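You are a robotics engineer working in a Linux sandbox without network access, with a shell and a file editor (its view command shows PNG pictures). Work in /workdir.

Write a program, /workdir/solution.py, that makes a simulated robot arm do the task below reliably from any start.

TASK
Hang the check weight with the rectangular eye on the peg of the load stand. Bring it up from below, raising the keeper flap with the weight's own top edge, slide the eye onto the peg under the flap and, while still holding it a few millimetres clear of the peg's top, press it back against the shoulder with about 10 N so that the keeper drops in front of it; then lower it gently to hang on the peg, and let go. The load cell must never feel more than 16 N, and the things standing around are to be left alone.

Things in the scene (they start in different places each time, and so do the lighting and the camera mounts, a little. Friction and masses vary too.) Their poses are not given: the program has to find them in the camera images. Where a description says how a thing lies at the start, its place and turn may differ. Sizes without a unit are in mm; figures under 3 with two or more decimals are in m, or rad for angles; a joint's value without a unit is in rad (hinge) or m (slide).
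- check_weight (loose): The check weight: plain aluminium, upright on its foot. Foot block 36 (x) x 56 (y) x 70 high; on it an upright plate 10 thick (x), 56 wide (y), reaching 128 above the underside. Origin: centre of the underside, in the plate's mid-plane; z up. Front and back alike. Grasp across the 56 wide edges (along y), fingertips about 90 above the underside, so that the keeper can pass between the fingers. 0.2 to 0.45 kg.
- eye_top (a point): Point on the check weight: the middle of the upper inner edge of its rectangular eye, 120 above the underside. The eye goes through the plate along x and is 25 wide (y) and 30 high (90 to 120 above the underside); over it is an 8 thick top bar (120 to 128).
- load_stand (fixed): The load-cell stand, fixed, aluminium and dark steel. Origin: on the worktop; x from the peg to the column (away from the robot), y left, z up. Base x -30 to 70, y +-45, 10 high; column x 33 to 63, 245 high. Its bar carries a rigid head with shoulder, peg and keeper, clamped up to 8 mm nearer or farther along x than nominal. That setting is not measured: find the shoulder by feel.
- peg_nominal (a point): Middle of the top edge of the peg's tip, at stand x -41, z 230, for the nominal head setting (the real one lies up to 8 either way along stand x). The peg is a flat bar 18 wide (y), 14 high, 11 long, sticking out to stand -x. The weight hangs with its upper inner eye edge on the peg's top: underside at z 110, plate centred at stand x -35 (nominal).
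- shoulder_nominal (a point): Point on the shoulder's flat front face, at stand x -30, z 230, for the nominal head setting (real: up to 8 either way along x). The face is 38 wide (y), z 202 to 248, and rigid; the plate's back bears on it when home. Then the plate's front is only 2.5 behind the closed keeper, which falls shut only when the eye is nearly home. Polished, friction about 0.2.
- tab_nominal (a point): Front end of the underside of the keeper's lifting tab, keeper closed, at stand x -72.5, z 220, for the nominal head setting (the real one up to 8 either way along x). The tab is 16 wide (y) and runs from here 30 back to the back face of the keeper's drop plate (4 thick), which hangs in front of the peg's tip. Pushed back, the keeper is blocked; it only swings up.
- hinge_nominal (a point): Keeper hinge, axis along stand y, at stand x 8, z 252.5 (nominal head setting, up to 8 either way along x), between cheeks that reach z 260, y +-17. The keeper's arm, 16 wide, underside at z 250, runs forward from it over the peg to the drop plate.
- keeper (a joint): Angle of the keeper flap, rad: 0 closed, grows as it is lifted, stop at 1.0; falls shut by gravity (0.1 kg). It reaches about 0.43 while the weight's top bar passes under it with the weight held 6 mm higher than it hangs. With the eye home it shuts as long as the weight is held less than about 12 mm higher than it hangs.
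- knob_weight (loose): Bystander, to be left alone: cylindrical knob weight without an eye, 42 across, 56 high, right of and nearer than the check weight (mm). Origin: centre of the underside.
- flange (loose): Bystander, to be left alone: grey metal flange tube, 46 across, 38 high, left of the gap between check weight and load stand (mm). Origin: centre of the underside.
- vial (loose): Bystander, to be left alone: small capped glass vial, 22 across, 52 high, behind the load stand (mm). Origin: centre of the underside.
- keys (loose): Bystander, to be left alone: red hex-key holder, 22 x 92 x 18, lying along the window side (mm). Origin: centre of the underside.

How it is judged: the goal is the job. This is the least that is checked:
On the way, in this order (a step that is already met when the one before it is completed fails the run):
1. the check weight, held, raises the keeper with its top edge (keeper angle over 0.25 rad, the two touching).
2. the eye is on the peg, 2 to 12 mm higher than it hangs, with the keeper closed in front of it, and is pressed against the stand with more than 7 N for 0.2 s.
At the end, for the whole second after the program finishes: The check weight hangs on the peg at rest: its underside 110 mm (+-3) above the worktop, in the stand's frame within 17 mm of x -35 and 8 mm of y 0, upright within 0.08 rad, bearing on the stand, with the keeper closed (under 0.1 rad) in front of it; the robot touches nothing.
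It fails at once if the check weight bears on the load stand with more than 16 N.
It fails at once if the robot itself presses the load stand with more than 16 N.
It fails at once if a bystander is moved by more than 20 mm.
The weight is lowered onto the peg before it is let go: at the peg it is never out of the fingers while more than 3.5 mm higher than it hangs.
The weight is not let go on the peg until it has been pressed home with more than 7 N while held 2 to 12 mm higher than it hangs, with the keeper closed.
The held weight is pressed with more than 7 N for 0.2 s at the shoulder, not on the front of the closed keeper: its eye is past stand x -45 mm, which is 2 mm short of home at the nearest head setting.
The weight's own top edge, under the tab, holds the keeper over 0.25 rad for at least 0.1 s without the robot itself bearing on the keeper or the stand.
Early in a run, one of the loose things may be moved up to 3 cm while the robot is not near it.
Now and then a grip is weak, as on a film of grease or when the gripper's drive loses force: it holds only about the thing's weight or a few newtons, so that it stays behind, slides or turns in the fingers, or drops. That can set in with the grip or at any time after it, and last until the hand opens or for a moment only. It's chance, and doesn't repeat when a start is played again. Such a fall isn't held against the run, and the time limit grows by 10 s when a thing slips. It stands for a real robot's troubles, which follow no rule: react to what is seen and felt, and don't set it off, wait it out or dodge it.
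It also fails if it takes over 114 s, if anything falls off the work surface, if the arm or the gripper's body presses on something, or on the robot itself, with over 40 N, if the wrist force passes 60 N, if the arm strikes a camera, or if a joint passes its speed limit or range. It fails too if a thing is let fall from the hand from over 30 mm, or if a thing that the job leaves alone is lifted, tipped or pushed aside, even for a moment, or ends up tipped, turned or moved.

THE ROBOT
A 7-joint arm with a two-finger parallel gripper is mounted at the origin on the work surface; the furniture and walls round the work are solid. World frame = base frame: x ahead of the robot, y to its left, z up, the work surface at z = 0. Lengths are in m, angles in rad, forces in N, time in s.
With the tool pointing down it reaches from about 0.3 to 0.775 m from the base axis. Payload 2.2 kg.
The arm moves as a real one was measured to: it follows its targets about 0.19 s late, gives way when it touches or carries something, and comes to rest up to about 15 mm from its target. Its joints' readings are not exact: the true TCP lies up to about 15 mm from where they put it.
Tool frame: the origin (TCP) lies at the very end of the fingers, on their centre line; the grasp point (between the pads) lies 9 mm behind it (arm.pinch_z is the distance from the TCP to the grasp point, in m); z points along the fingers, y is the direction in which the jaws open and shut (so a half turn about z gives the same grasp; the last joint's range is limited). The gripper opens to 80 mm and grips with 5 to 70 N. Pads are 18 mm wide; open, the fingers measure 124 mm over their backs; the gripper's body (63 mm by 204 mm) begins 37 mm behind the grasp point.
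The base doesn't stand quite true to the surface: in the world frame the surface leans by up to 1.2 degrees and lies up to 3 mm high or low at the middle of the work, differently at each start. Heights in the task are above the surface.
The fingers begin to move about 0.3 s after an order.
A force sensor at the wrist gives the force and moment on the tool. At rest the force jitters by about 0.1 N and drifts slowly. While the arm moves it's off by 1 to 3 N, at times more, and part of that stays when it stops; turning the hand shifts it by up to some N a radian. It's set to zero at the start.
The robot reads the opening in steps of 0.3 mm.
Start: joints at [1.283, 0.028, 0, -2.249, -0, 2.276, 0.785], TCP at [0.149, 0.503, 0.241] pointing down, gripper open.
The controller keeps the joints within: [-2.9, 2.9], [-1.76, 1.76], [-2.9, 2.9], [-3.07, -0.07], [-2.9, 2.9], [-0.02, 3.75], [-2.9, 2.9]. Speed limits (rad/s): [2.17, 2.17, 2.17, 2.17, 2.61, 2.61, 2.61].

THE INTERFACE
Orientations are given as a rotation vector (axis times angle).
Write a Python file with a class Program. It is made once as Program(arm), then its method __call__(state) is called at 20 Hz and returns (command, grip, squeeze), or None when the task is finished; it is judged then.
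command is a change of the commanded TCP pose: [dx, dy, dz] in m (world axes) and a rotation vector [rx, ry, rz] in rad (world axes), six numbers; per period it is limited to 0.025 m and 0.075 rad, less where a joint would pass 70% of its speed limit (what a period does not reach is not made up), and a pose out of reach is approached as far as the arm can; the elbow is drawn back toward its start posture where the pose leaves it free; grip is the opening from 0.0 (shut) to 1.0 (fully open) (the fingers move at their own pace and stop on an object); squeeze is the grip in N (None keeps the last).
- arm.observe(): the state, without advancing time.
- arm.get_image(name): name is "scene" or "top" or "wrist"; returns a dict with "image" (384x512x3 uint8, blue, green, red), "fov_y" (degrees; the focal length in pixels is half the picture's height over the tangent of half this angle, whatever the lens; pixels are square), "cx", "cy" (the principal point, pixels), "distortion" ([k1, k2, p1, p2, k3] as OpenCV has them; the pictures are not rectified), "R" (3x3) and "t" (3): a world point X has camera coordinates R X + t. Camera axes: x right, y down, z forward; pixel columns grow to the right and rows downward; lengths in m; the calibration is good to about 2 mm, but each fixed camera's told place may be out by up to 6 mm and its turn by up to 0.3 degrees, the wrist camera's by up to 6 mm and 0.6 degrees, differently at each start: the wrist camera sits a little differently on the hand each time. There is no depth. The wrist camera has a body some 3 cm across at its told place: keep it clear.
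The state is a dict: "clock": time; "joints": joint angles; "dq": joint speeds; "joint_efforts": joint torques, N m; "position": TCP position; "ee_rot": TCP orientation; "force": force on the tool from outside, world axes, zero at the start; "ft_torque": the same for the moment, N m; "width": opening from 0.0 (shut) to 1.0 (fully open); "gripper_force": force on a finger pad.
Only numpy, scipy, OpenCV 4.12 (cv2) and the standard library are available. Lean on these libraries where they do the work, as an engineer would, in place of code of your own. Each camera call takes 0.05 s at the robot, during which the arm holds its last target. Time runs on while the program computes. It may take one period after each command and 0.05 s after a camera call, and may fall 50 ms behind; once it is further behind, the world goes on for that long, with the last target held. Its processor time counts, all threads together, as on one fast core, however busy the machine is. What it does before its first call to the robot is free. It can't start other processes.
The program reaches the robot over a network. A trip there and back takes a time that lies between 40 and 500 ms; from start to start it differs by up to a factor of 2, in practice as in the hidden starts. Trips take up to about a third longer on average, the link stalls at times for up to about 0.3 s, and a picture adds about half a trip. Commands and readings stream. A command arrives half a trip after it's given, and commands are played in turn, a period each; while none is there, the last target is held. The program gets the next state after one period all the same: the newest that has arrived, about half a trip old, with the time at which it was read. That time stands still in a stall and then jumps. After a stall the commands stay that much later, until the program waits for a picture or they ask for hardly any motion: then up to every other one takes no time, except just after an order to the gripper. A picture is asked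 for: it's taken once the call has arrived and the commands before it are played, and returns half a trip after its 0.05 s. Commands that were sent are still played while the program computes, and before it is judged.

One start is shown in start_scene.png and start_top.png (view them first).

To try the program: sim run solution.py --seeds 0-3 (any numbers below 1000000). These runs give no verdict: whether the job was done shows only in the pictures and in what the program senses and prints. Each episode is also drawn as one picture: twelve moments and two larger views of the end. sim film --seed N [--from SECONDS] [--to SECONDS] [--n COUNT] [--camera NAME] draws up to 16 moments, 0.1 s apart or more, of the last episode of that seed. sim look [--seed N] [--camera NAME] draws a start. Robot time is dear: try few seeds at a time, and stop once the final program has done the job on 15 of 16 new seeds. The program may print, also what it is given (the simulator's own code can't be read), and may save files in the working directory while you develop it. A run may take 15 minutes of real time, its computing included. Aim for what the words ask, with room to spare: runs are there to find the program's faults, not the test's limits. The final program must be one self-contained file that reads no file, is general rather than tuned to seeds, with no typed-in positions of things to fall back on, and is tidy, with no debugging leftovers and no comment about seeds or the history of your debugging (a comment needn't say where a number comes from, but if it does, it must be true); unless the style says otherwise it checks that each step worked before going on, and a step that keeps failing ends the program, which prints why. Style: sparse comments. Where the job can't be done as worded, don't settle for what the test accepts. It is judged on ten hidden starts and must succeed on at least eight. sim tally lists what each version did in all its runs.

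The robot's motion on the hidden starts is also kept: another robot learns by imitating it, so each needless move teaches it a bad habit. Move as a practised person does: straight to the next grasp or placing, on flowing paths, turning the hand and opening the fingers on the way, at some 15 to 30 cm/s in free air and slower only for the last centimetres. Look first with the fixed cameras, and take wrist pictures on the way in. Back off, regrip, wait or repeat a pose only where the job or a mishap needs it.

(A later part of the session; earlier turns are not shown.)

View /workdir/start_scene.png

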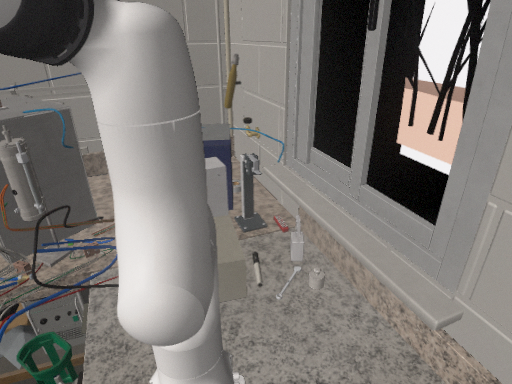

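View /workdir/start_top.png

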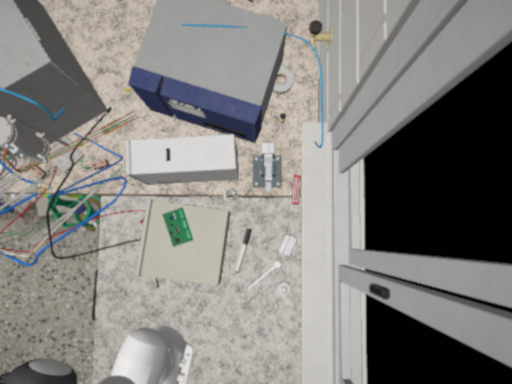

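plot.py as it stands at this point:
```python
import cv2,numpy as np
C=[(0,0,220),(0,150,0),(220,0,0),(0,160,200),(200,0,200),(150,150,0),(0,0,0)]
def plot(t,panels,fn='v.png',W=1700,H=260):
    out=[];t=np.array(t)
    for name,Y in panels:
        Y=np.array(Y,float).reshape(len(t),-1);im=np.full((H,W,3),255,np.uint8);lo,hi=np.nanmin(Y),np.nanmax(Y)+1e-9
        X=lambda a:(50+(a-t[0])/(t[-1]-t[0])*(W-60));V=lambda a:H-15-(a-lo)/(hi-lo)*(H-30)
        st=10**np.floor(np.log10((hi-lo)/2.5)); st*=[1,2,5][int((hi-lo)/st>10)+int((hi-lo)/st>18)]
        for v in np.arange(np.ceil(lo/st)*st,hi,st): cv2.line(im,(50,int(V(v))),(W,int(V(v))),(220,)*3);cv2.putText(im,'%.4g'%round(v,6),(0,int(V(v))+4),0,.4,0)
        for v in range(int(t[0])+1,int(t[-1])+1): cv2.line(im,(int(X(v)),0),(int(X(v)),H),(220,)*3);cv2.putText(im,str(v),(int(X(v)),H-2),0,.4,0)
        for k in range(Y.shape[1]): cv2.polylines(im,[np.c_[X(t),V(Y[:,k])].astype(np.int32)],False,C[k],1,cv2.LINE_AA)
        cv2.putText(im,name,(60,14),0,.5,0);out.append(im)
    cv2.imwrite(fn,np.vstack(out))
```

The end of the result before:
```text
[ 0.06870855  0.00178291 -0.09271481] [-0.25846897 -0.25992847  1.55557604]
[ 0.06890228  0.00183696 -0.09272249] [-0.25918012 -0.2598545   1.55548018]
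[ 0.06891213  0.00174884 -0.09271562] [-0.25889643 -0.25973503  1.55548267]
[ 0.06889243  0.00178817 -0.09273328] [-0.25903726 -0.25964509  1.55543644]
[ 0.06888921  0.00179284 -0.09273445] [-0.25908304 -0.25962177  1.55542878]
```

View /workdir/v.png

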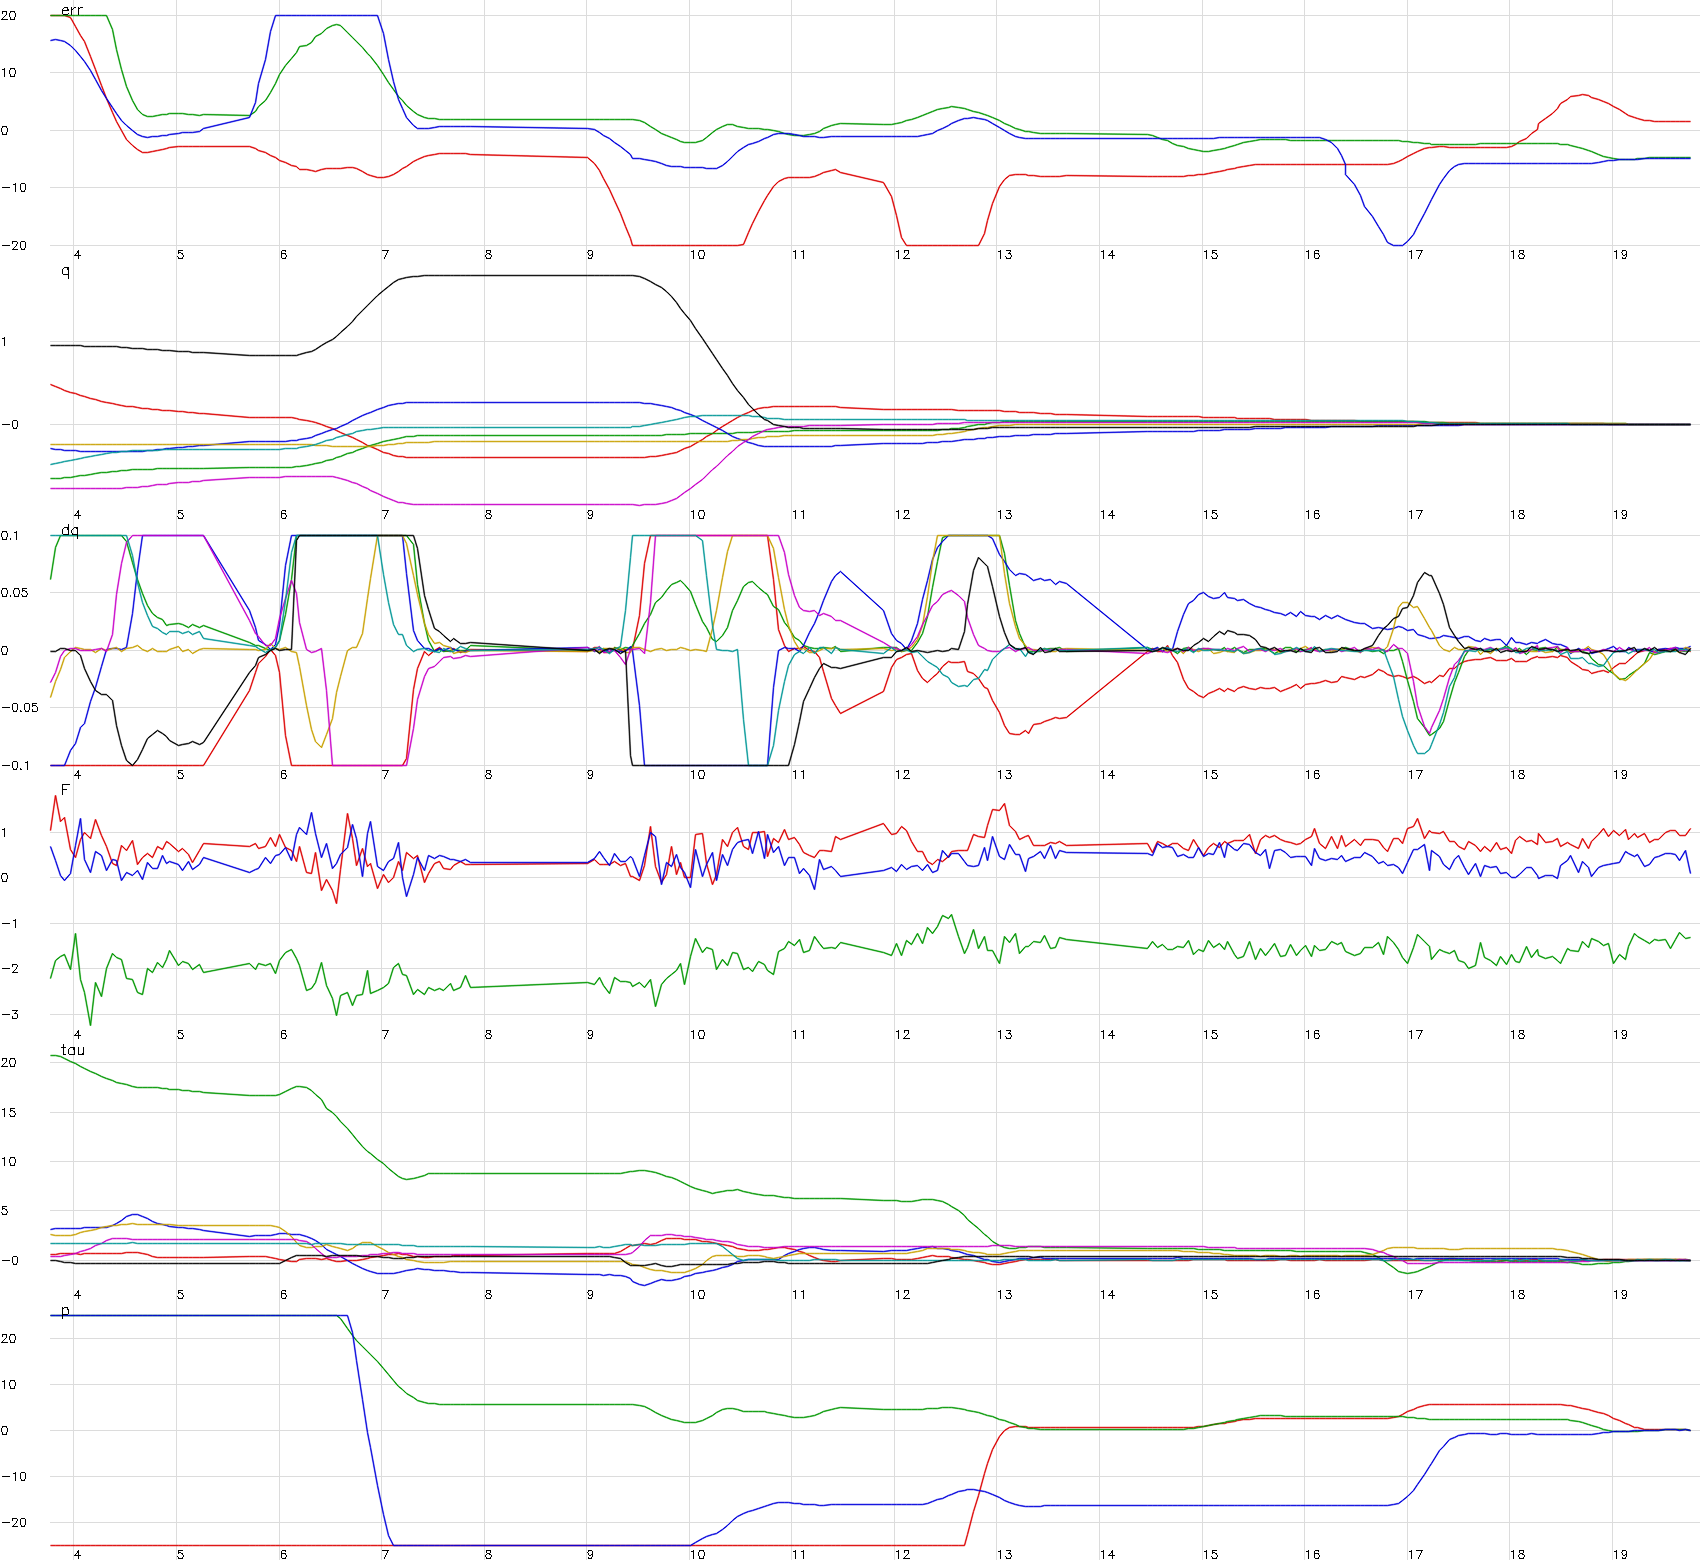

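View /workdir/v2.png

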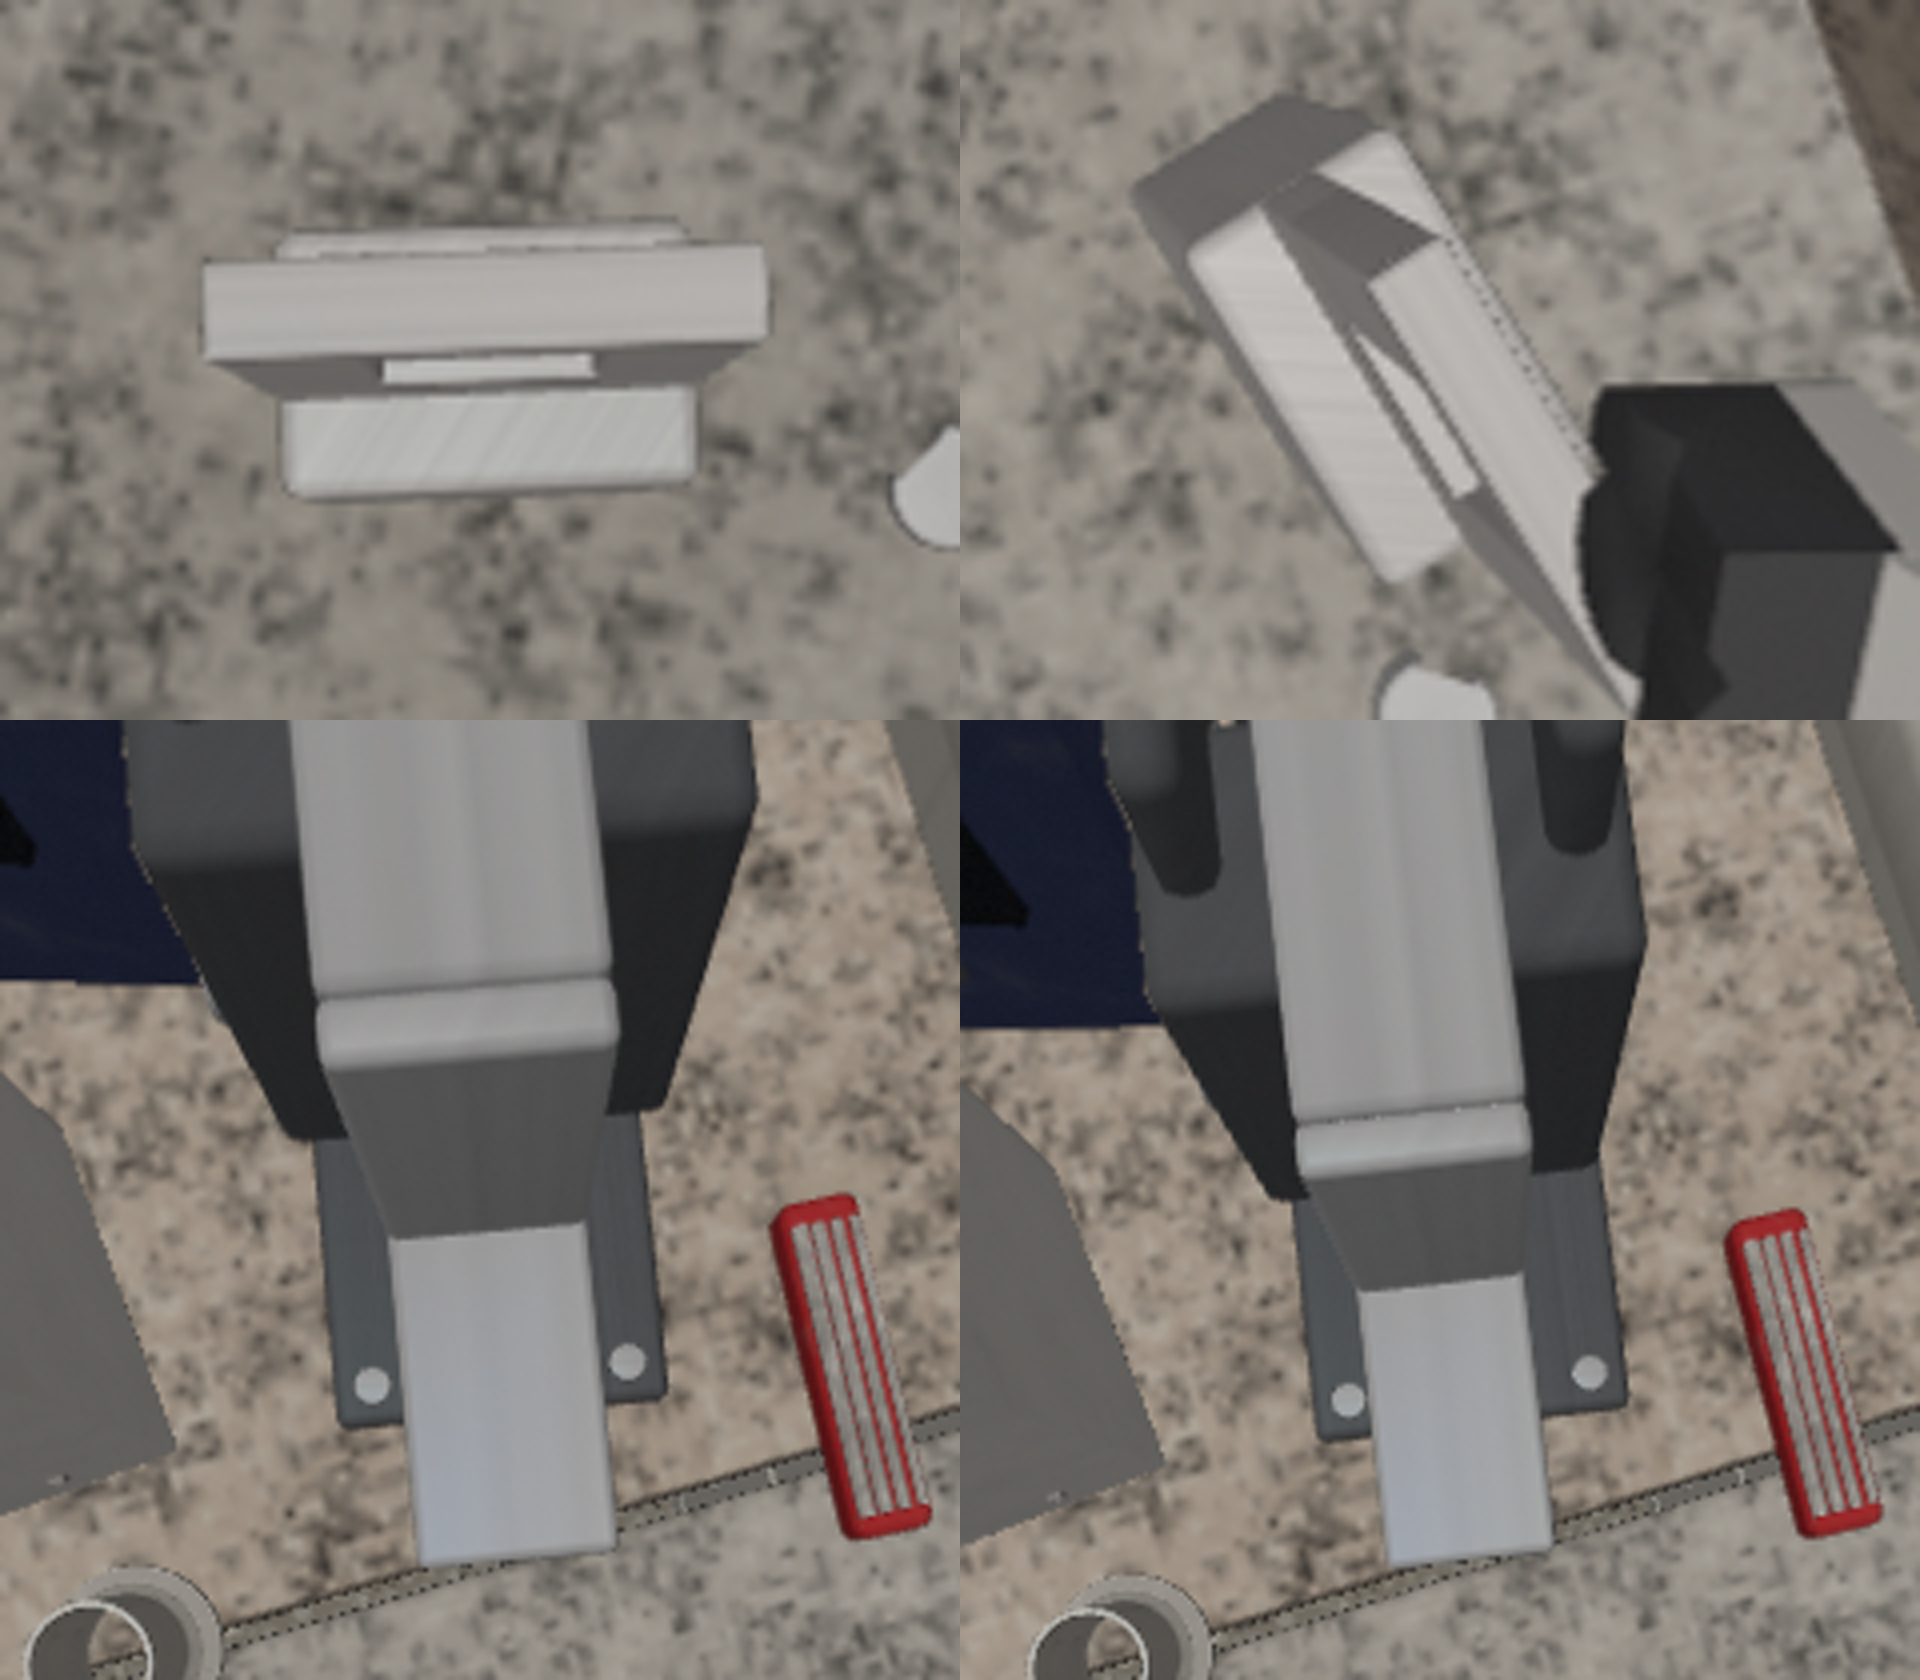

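```bash
cd /workdir; cat > kin.py <<'E'
import numpy as np
from scipy.spatial.transform import Rotation as Ro
DH=[(0,.333,0),(0,0,-1),(0,.316,1),(.0825,0,1),(-.0825,.384,-1),(0,0,1),(.088,0,1)]
def fk(q,L=.2192,frames=False):
    T=np.eye(4);F=[]
    for (a,d,s),t in zip(DH,q):
        ca=1-abs(s);c,n=np.cos(t),np.sin(t)
        T=T@np.array([[c,-n,0,a],[n*ca,c*ca,-s,-s*d],[n*s,c*s,ca,ca*d],[0,0,0,1]]);F.append(T)
    F=np.array(F)
    if frames: return F
    p=T[:3,3]+L*T[:3,2];h=.5**.5;R=T[:3,:3]@np.array([[h,h,0],[-h,h,0],[0,0,1]])
    z=F[:,:3,2];return p,R,np.r_[np.cross(z,p-F[:,:3,3]).T,z.T]
E
cat > id.py <<'E'
import pickle,numpy as np
from kin import *
from plot import plot
l,p=pickle.load(open('d/ex1.pkl','rb'))
g=lambda k:np.array([x[0][k] for x in l]);Q=g('joints')
for i in (0,100,200):
    a,R,J=fk(Q[i]);print(R.T@(g('position')[i]-a),Ro.from_matrix(R.T@Ro.from_rotvec(g('ee_rot')[i]).as_matrix()).as_rotvec())
def run(k):
    q=Q[0].copy();out=[];pp,pr=g('position')[0],Ro.from_rotvec(g('ee_rot')[0]);lim=.035*np.array([2.17]*4+[2.61]*3)
    for s,P,r in l:
        r=Ro.from_rotvec(r);a,R,J=fk(q);tp=a+P-pp;tR=(r*pr.inv()).as_matrix()@R;pp,pr=P,r
        n=q+(np.eye(7)-np.linalg.pinv(J)@J)@(Q[0]-q)*k
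        for _ in range(3):
            a,R,J=fk(n);n=n+np.linalg.pinv(J)@np.r_[tp-a,Ro.from_matrix(tR@R.T).as_rotvec()]
        q=q+(n-q)/max(1,np.max(abs(n-q)/lim));out.append(q)
    return np.array(out)
best=[]
for k in (.005,.01,.015,.02,.025,.03,.04,.05):
    T=run(k);e=T[:-8]-Q[8:];best.append((e.std(),k));print(k,e.std(0).round(4))
T=run(min(best)[1]);e=T[:-8]-Q[8:];t=np.arange(len(e))*.05
plot(t,[('e13',e[:,[0,2]]),('e246',e[:,[1,3,5]]),('e57',e[:,[4,6]]),('dq',g('dq')[8:]),('tau1 7',g('joint_efforts')[8:,[0,6]])])
E
python3 id.py
```

View /workdir/v.png

```text
[ 7.85806891e-17 -5.15569211e-16 -1.94172602e-16] [ 1.31386541e-15 -1.63065710e-16  1.15670658e-06]
[ 1.84105134e-17 -6.68186802e-16  1.78838570e-18] [1.23308998e-15 2.82100857e-16 1.15670658e-06]
[ 1.25209929e-16 -5.23990344e-16  1.92781440e-16] [1.17082809e-15 5.04334987e-16 1.15670658e-06]
0.005 [0.4989 0.0666 0.5139 0.0296 0.1652 0.0248 0.0981]
0.01 [0.5009 0.0613 0.5131 0.0289 0.1495 0.021  0.0884]
0.015 [0.5044 0.0608 0.5158 0.0286 0.1456 0.0186 0.0845]
0.02 [0.5076 0.0612 0.5188 0.0286 0.145  0.0173 0.0823]
0.025 [0.5101 0.0616 0.5211 0.0286 0.145  0.0168 0.081 ]
0.03 [0.5118 0.0617 0.5227 0.0287 0.1448 0.0168 0.0802]
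0.04 [0.5134 0.0611 0.5237 0.0288 0.1436 0.0175 0.0799]
0.05 [0.5133 0.06   0.5229 0.0289 0.1422 0.0186 0.0808]
```

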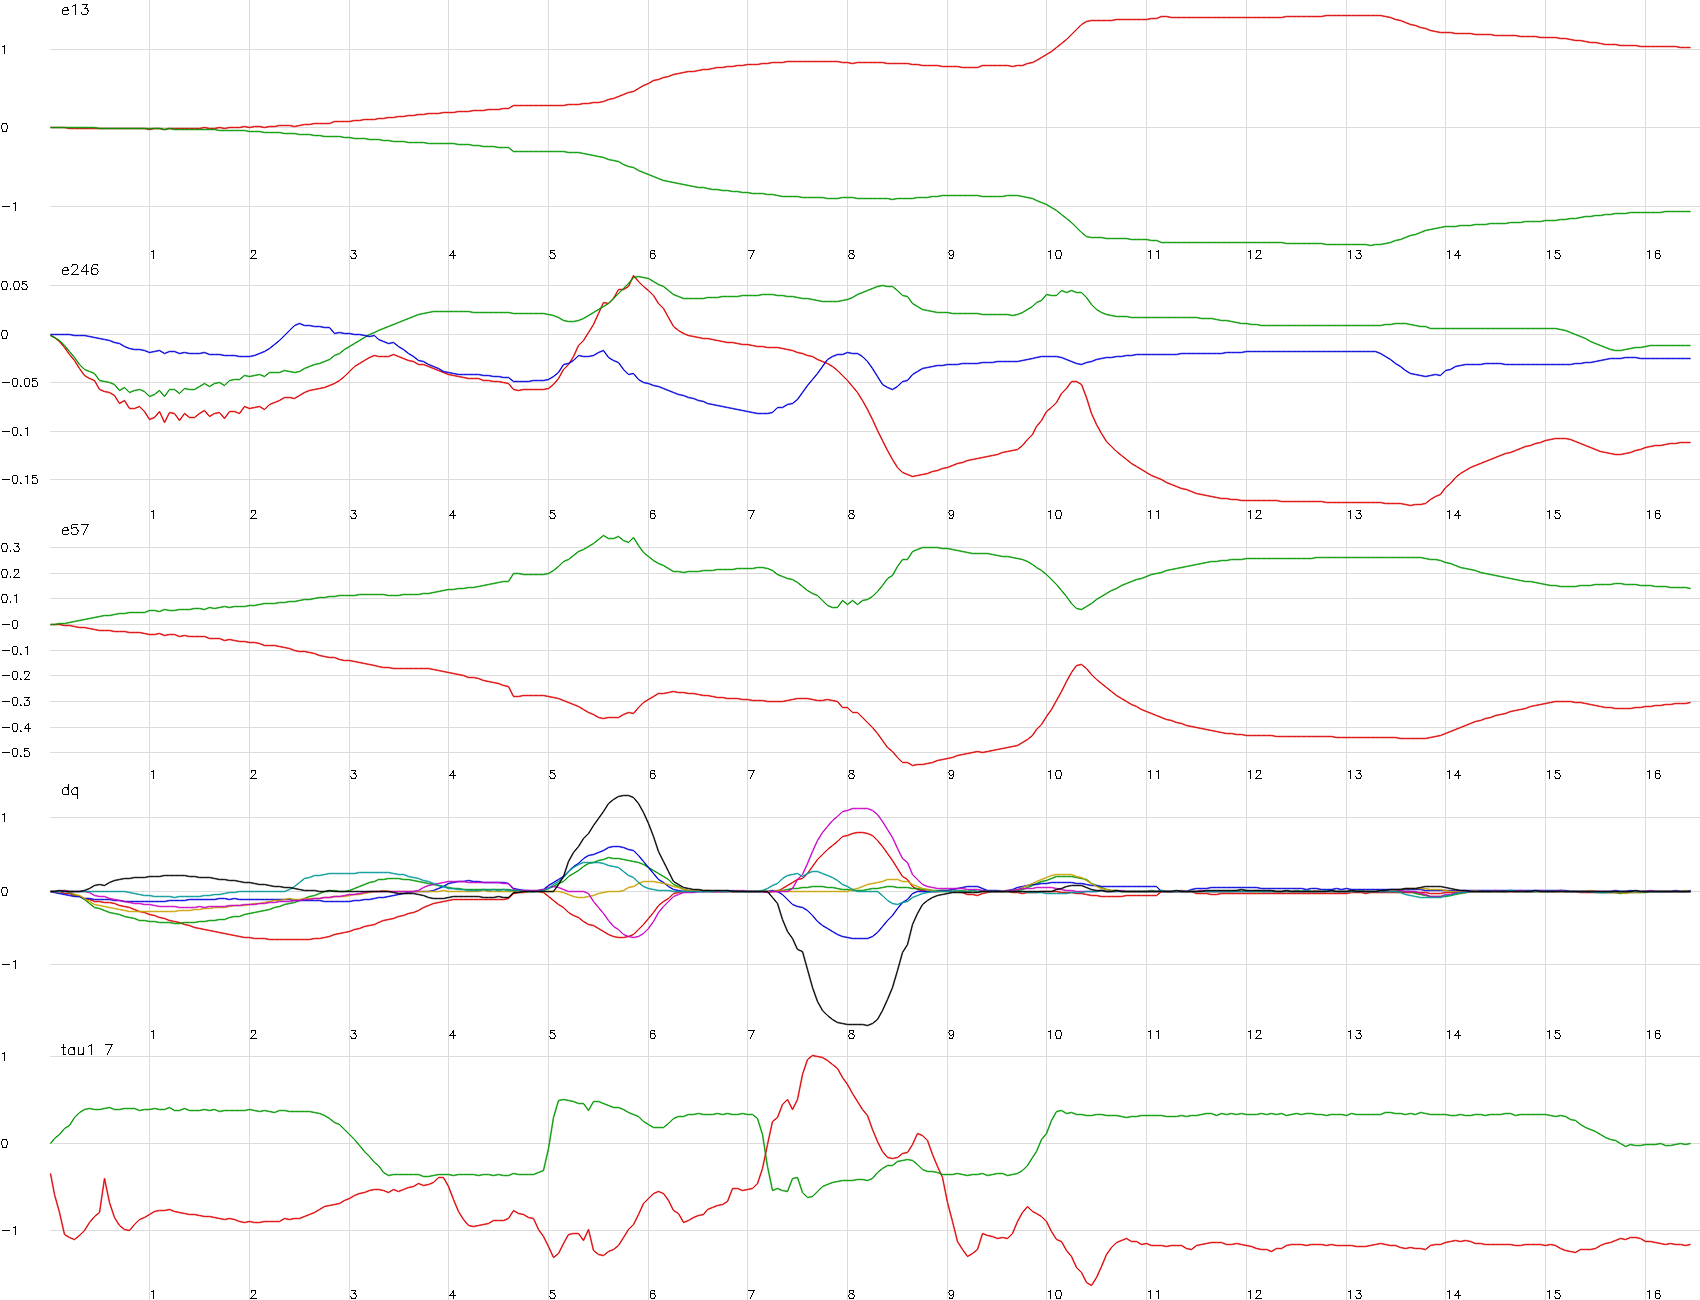

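```bash
cd /workdir; cat > id.py <<'E'
import pickle,numpy as np
from kin import *
from plot import plot
from scipy.optimize import least_squares
l,p=pickle.load(open('d/ex1.pkl','rb'))
g=lambda k:np.array([x[0][k] for x in l]);Q=g('joints');ck=g('clock')
# program time of each command
Tp=np.arange(len(l))*.05;br=[0]+list(np.where(np.diff(ck)>.4)[0]+1)+[len(l)];br=sorted(set(br+[1]))
for a,b in zip(br,br[1:]): Tp[a:b]+=np.max(ck[a:b]-Tp[a:b])
def run(k,cl=9):
    q=Q[0].copy();out=[];pp,pr=g('position')[0],Ro.from_rotvec(g('ee_rot')[0]);lim=.035*np.array([2.17]*4+[2.61]*3)
    for s,P,r in l:
        r=Ro.from_rotvec(r);a,R,J=fk(q);tp=a+P-pp;tR=(r*pr.inv()).as_matrix()@R;pp,pr=P,r
        n=q+(np.eye(7)-np.linalg.pinv(J)@J)@np.clip((Q[0]-q)*k,-cl,cl)
        for _ in range(2):
            a,R,J=fk(n);n=n+np.linalg.pinv(J)@np.r_[tp-a,Ro.from_matrix(tR@R.T).as_rotvec()]
        q=q+(n-q)/max(1,np.max(abs(n-q)/lim));out.append(q)
    return np.array(out)
def err(T,d): return np.array([np.interp(ck-d,Tp,T[:,j]) for j in range(7)]).T-Q
r=least_squares(lambda x:err(run(x[:7]),x[7]).ravel(),[0,0,.05,0,0,0,0,.4],max_nfev=12,diff_step=None);print(r.x.round(4),r.fun.reshape(-1,7).std(0))
e=r.fun.reshape(-1,7)
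plot(ck,[('e13',e[:,[0,2]]),('e246',e[:,[1,3,5]]),('e57',e[:,[4,6]]),('dq',g('dq')),('tau1 7',g('joint_efforts')[:,[0,6]])])
E
python3 id.py
```

View /workdir/v.png

```text
[-2.000e-04  8.000e-02  3.040e-02  4.434e-01  3.300e-02  7.910e-02
  3.570e-02  5.006e-01] [0.0085817  0.01704656 0.01034696 0.01449013 0.01742089 0.01985404
 0.01900304]
```

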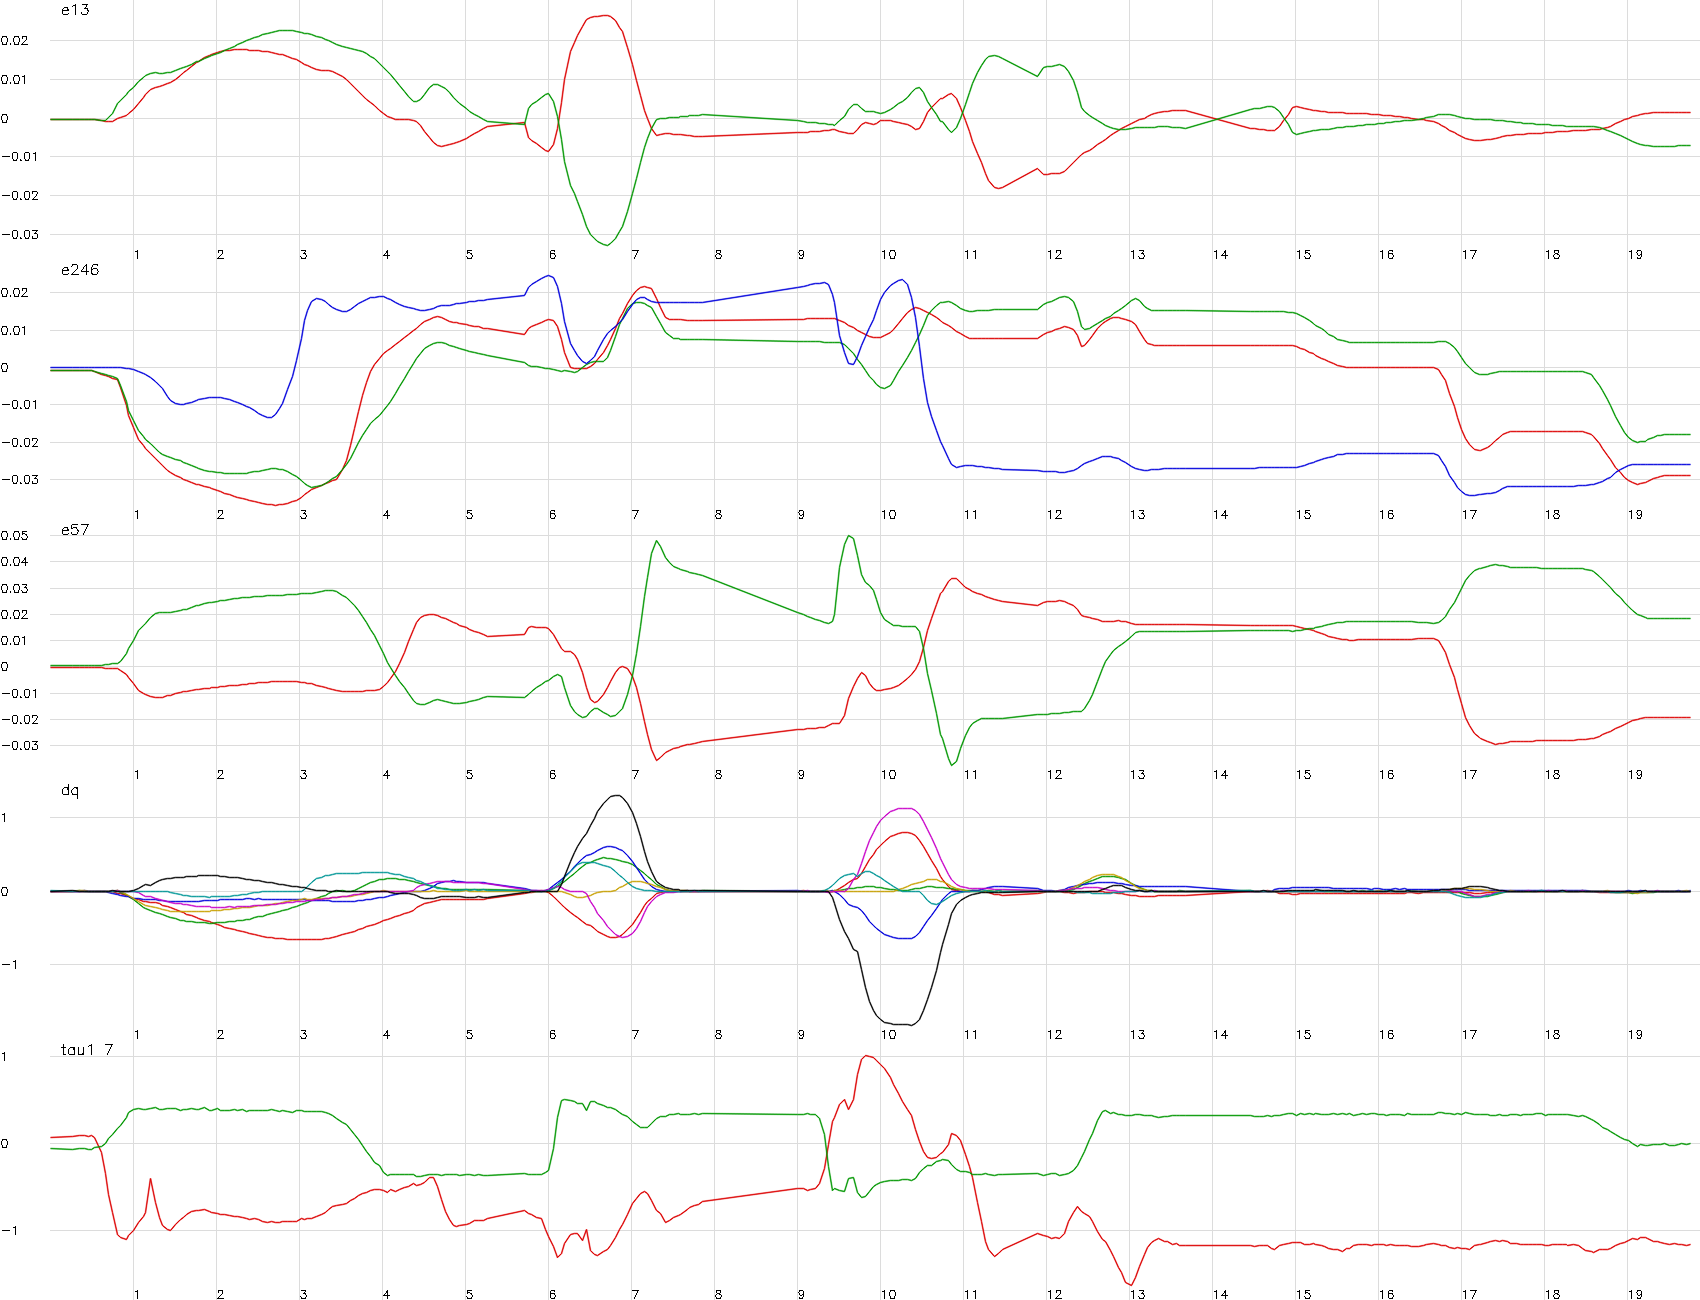

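```bash
cd /workdir; cat > id2.py <<'E'
exec(open('id.py').read().split('r=least_squares')[0])
from scipy.ndimage import gaussian_filter1d as gf
np.set_printoptions(precision=3,suppress=True,linewidth=160)
tau=g('joint_efforts');dq=g('dq')
def Y(q):
    F=fk(q,frames=True);y=np.zeros((7,7,4))
    for i in range(7):
        for k in range(i,7):
            z=F[i,:3,2];y[i,k,0]=np.cross(z,F[k,:3,3]-F[i,:3,3])[2];y[i,k,1:]=np.cross(z,F[k,:3,:3].T)[:,2]
    return 9.81*y.reshape(7,28)
YY=np.array([Y(q) for q in Q])
ddq=np.gradient(gf(dq,1.5,axis=0),axis=0)/.05
m=(abs(dq)>.015)&(abs(ddq).max(1)<.5)[:,None]
A=np.concatenate([YY,np.sign(dq)[:,:,None]*np.eye(7)],2)
mass=[4.97,.647,3.229,3.588,1.226,1.667,1.55];com=[[0,0,0],[-.003,-.0287,.0035],[.0275,.039,-.0665],[-.053,.104,.0275],[-.012,.041,-.038],[.06,-.014,-.0105],[0,0,.11]]
th0=np.r_[np.ravel([[a,*(a*np.array(c))] for a,c in zip(mass,com)]),np.zeros(7)]
x=th0+np.linalg.lstsq(np.r_[A[m],np.diag([3]*28+[0]*7)],np.r_[tau[m]-A[m]@th0,np.zeros(35)],rcond=None)[0];print('fric',x[28:],(A[m]@x-tau[m]).std())
tn=tau-YY@x[:28]
ok=abs(dq).max(1)<.3
for L in (.107,.2192):
  JJ=np.array([fk(q,L)[2] for q in Q])
  cache={}
  def res(x):
    if x[0] not in cache: cache[x[0]]=run(np.r_[0,[x[0]]*6])
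    e=err(cache[x[0]],x[1]);K=np.diag(np.array([40,30,50,25,35,25,10])*x[2])+JJ.transpose(0,2,1)@np.diag([x[3]]*3+[x[4]]*3)@JJ
    D=np.diag([4,6,5,5,3,2,1])+JJ.transpose(0,2,1)@np.diag([37]*3+[2]*3)@JJ
    return ((K@e[...,None]-x[5]*D@dq[...,None])[...,0]-tn)[ok].ravel()
  r=least_squares(res,[.032,.3,1,600,15,1],x_scale=[.01,.1,1,100,5,1],loss='soft_l1',f_scale=.2,max_nfev=25);print(L,r.x,r.cost,r.fun.reshape(-1,7).std(0))
plot(ck,[('j%d'%j,np.c_[tn[:,j],np.clip(dq[:,j]*20,-1,1)]) for j in range(7)],H=170)
E
python3 id2.py
```

View /workdir/v.png

```text
fric [0.979 0.887 0.394 1.026 0.895 0.801 0.364] 0.1796607616987269
0.107 [  0.015   0.514  -0.092 472.472  27.204  -0.821] 88.43723499911476 [0.322 0.597 0.289 0.512 0.695 0.309 0.231]
0.2192 [  0.014   0.587  -0.067 203.207  25.576  -0.843] 101.11338983495527 [0.263 0.788 0.299 0.631 0.68  0.216 0.248]
```

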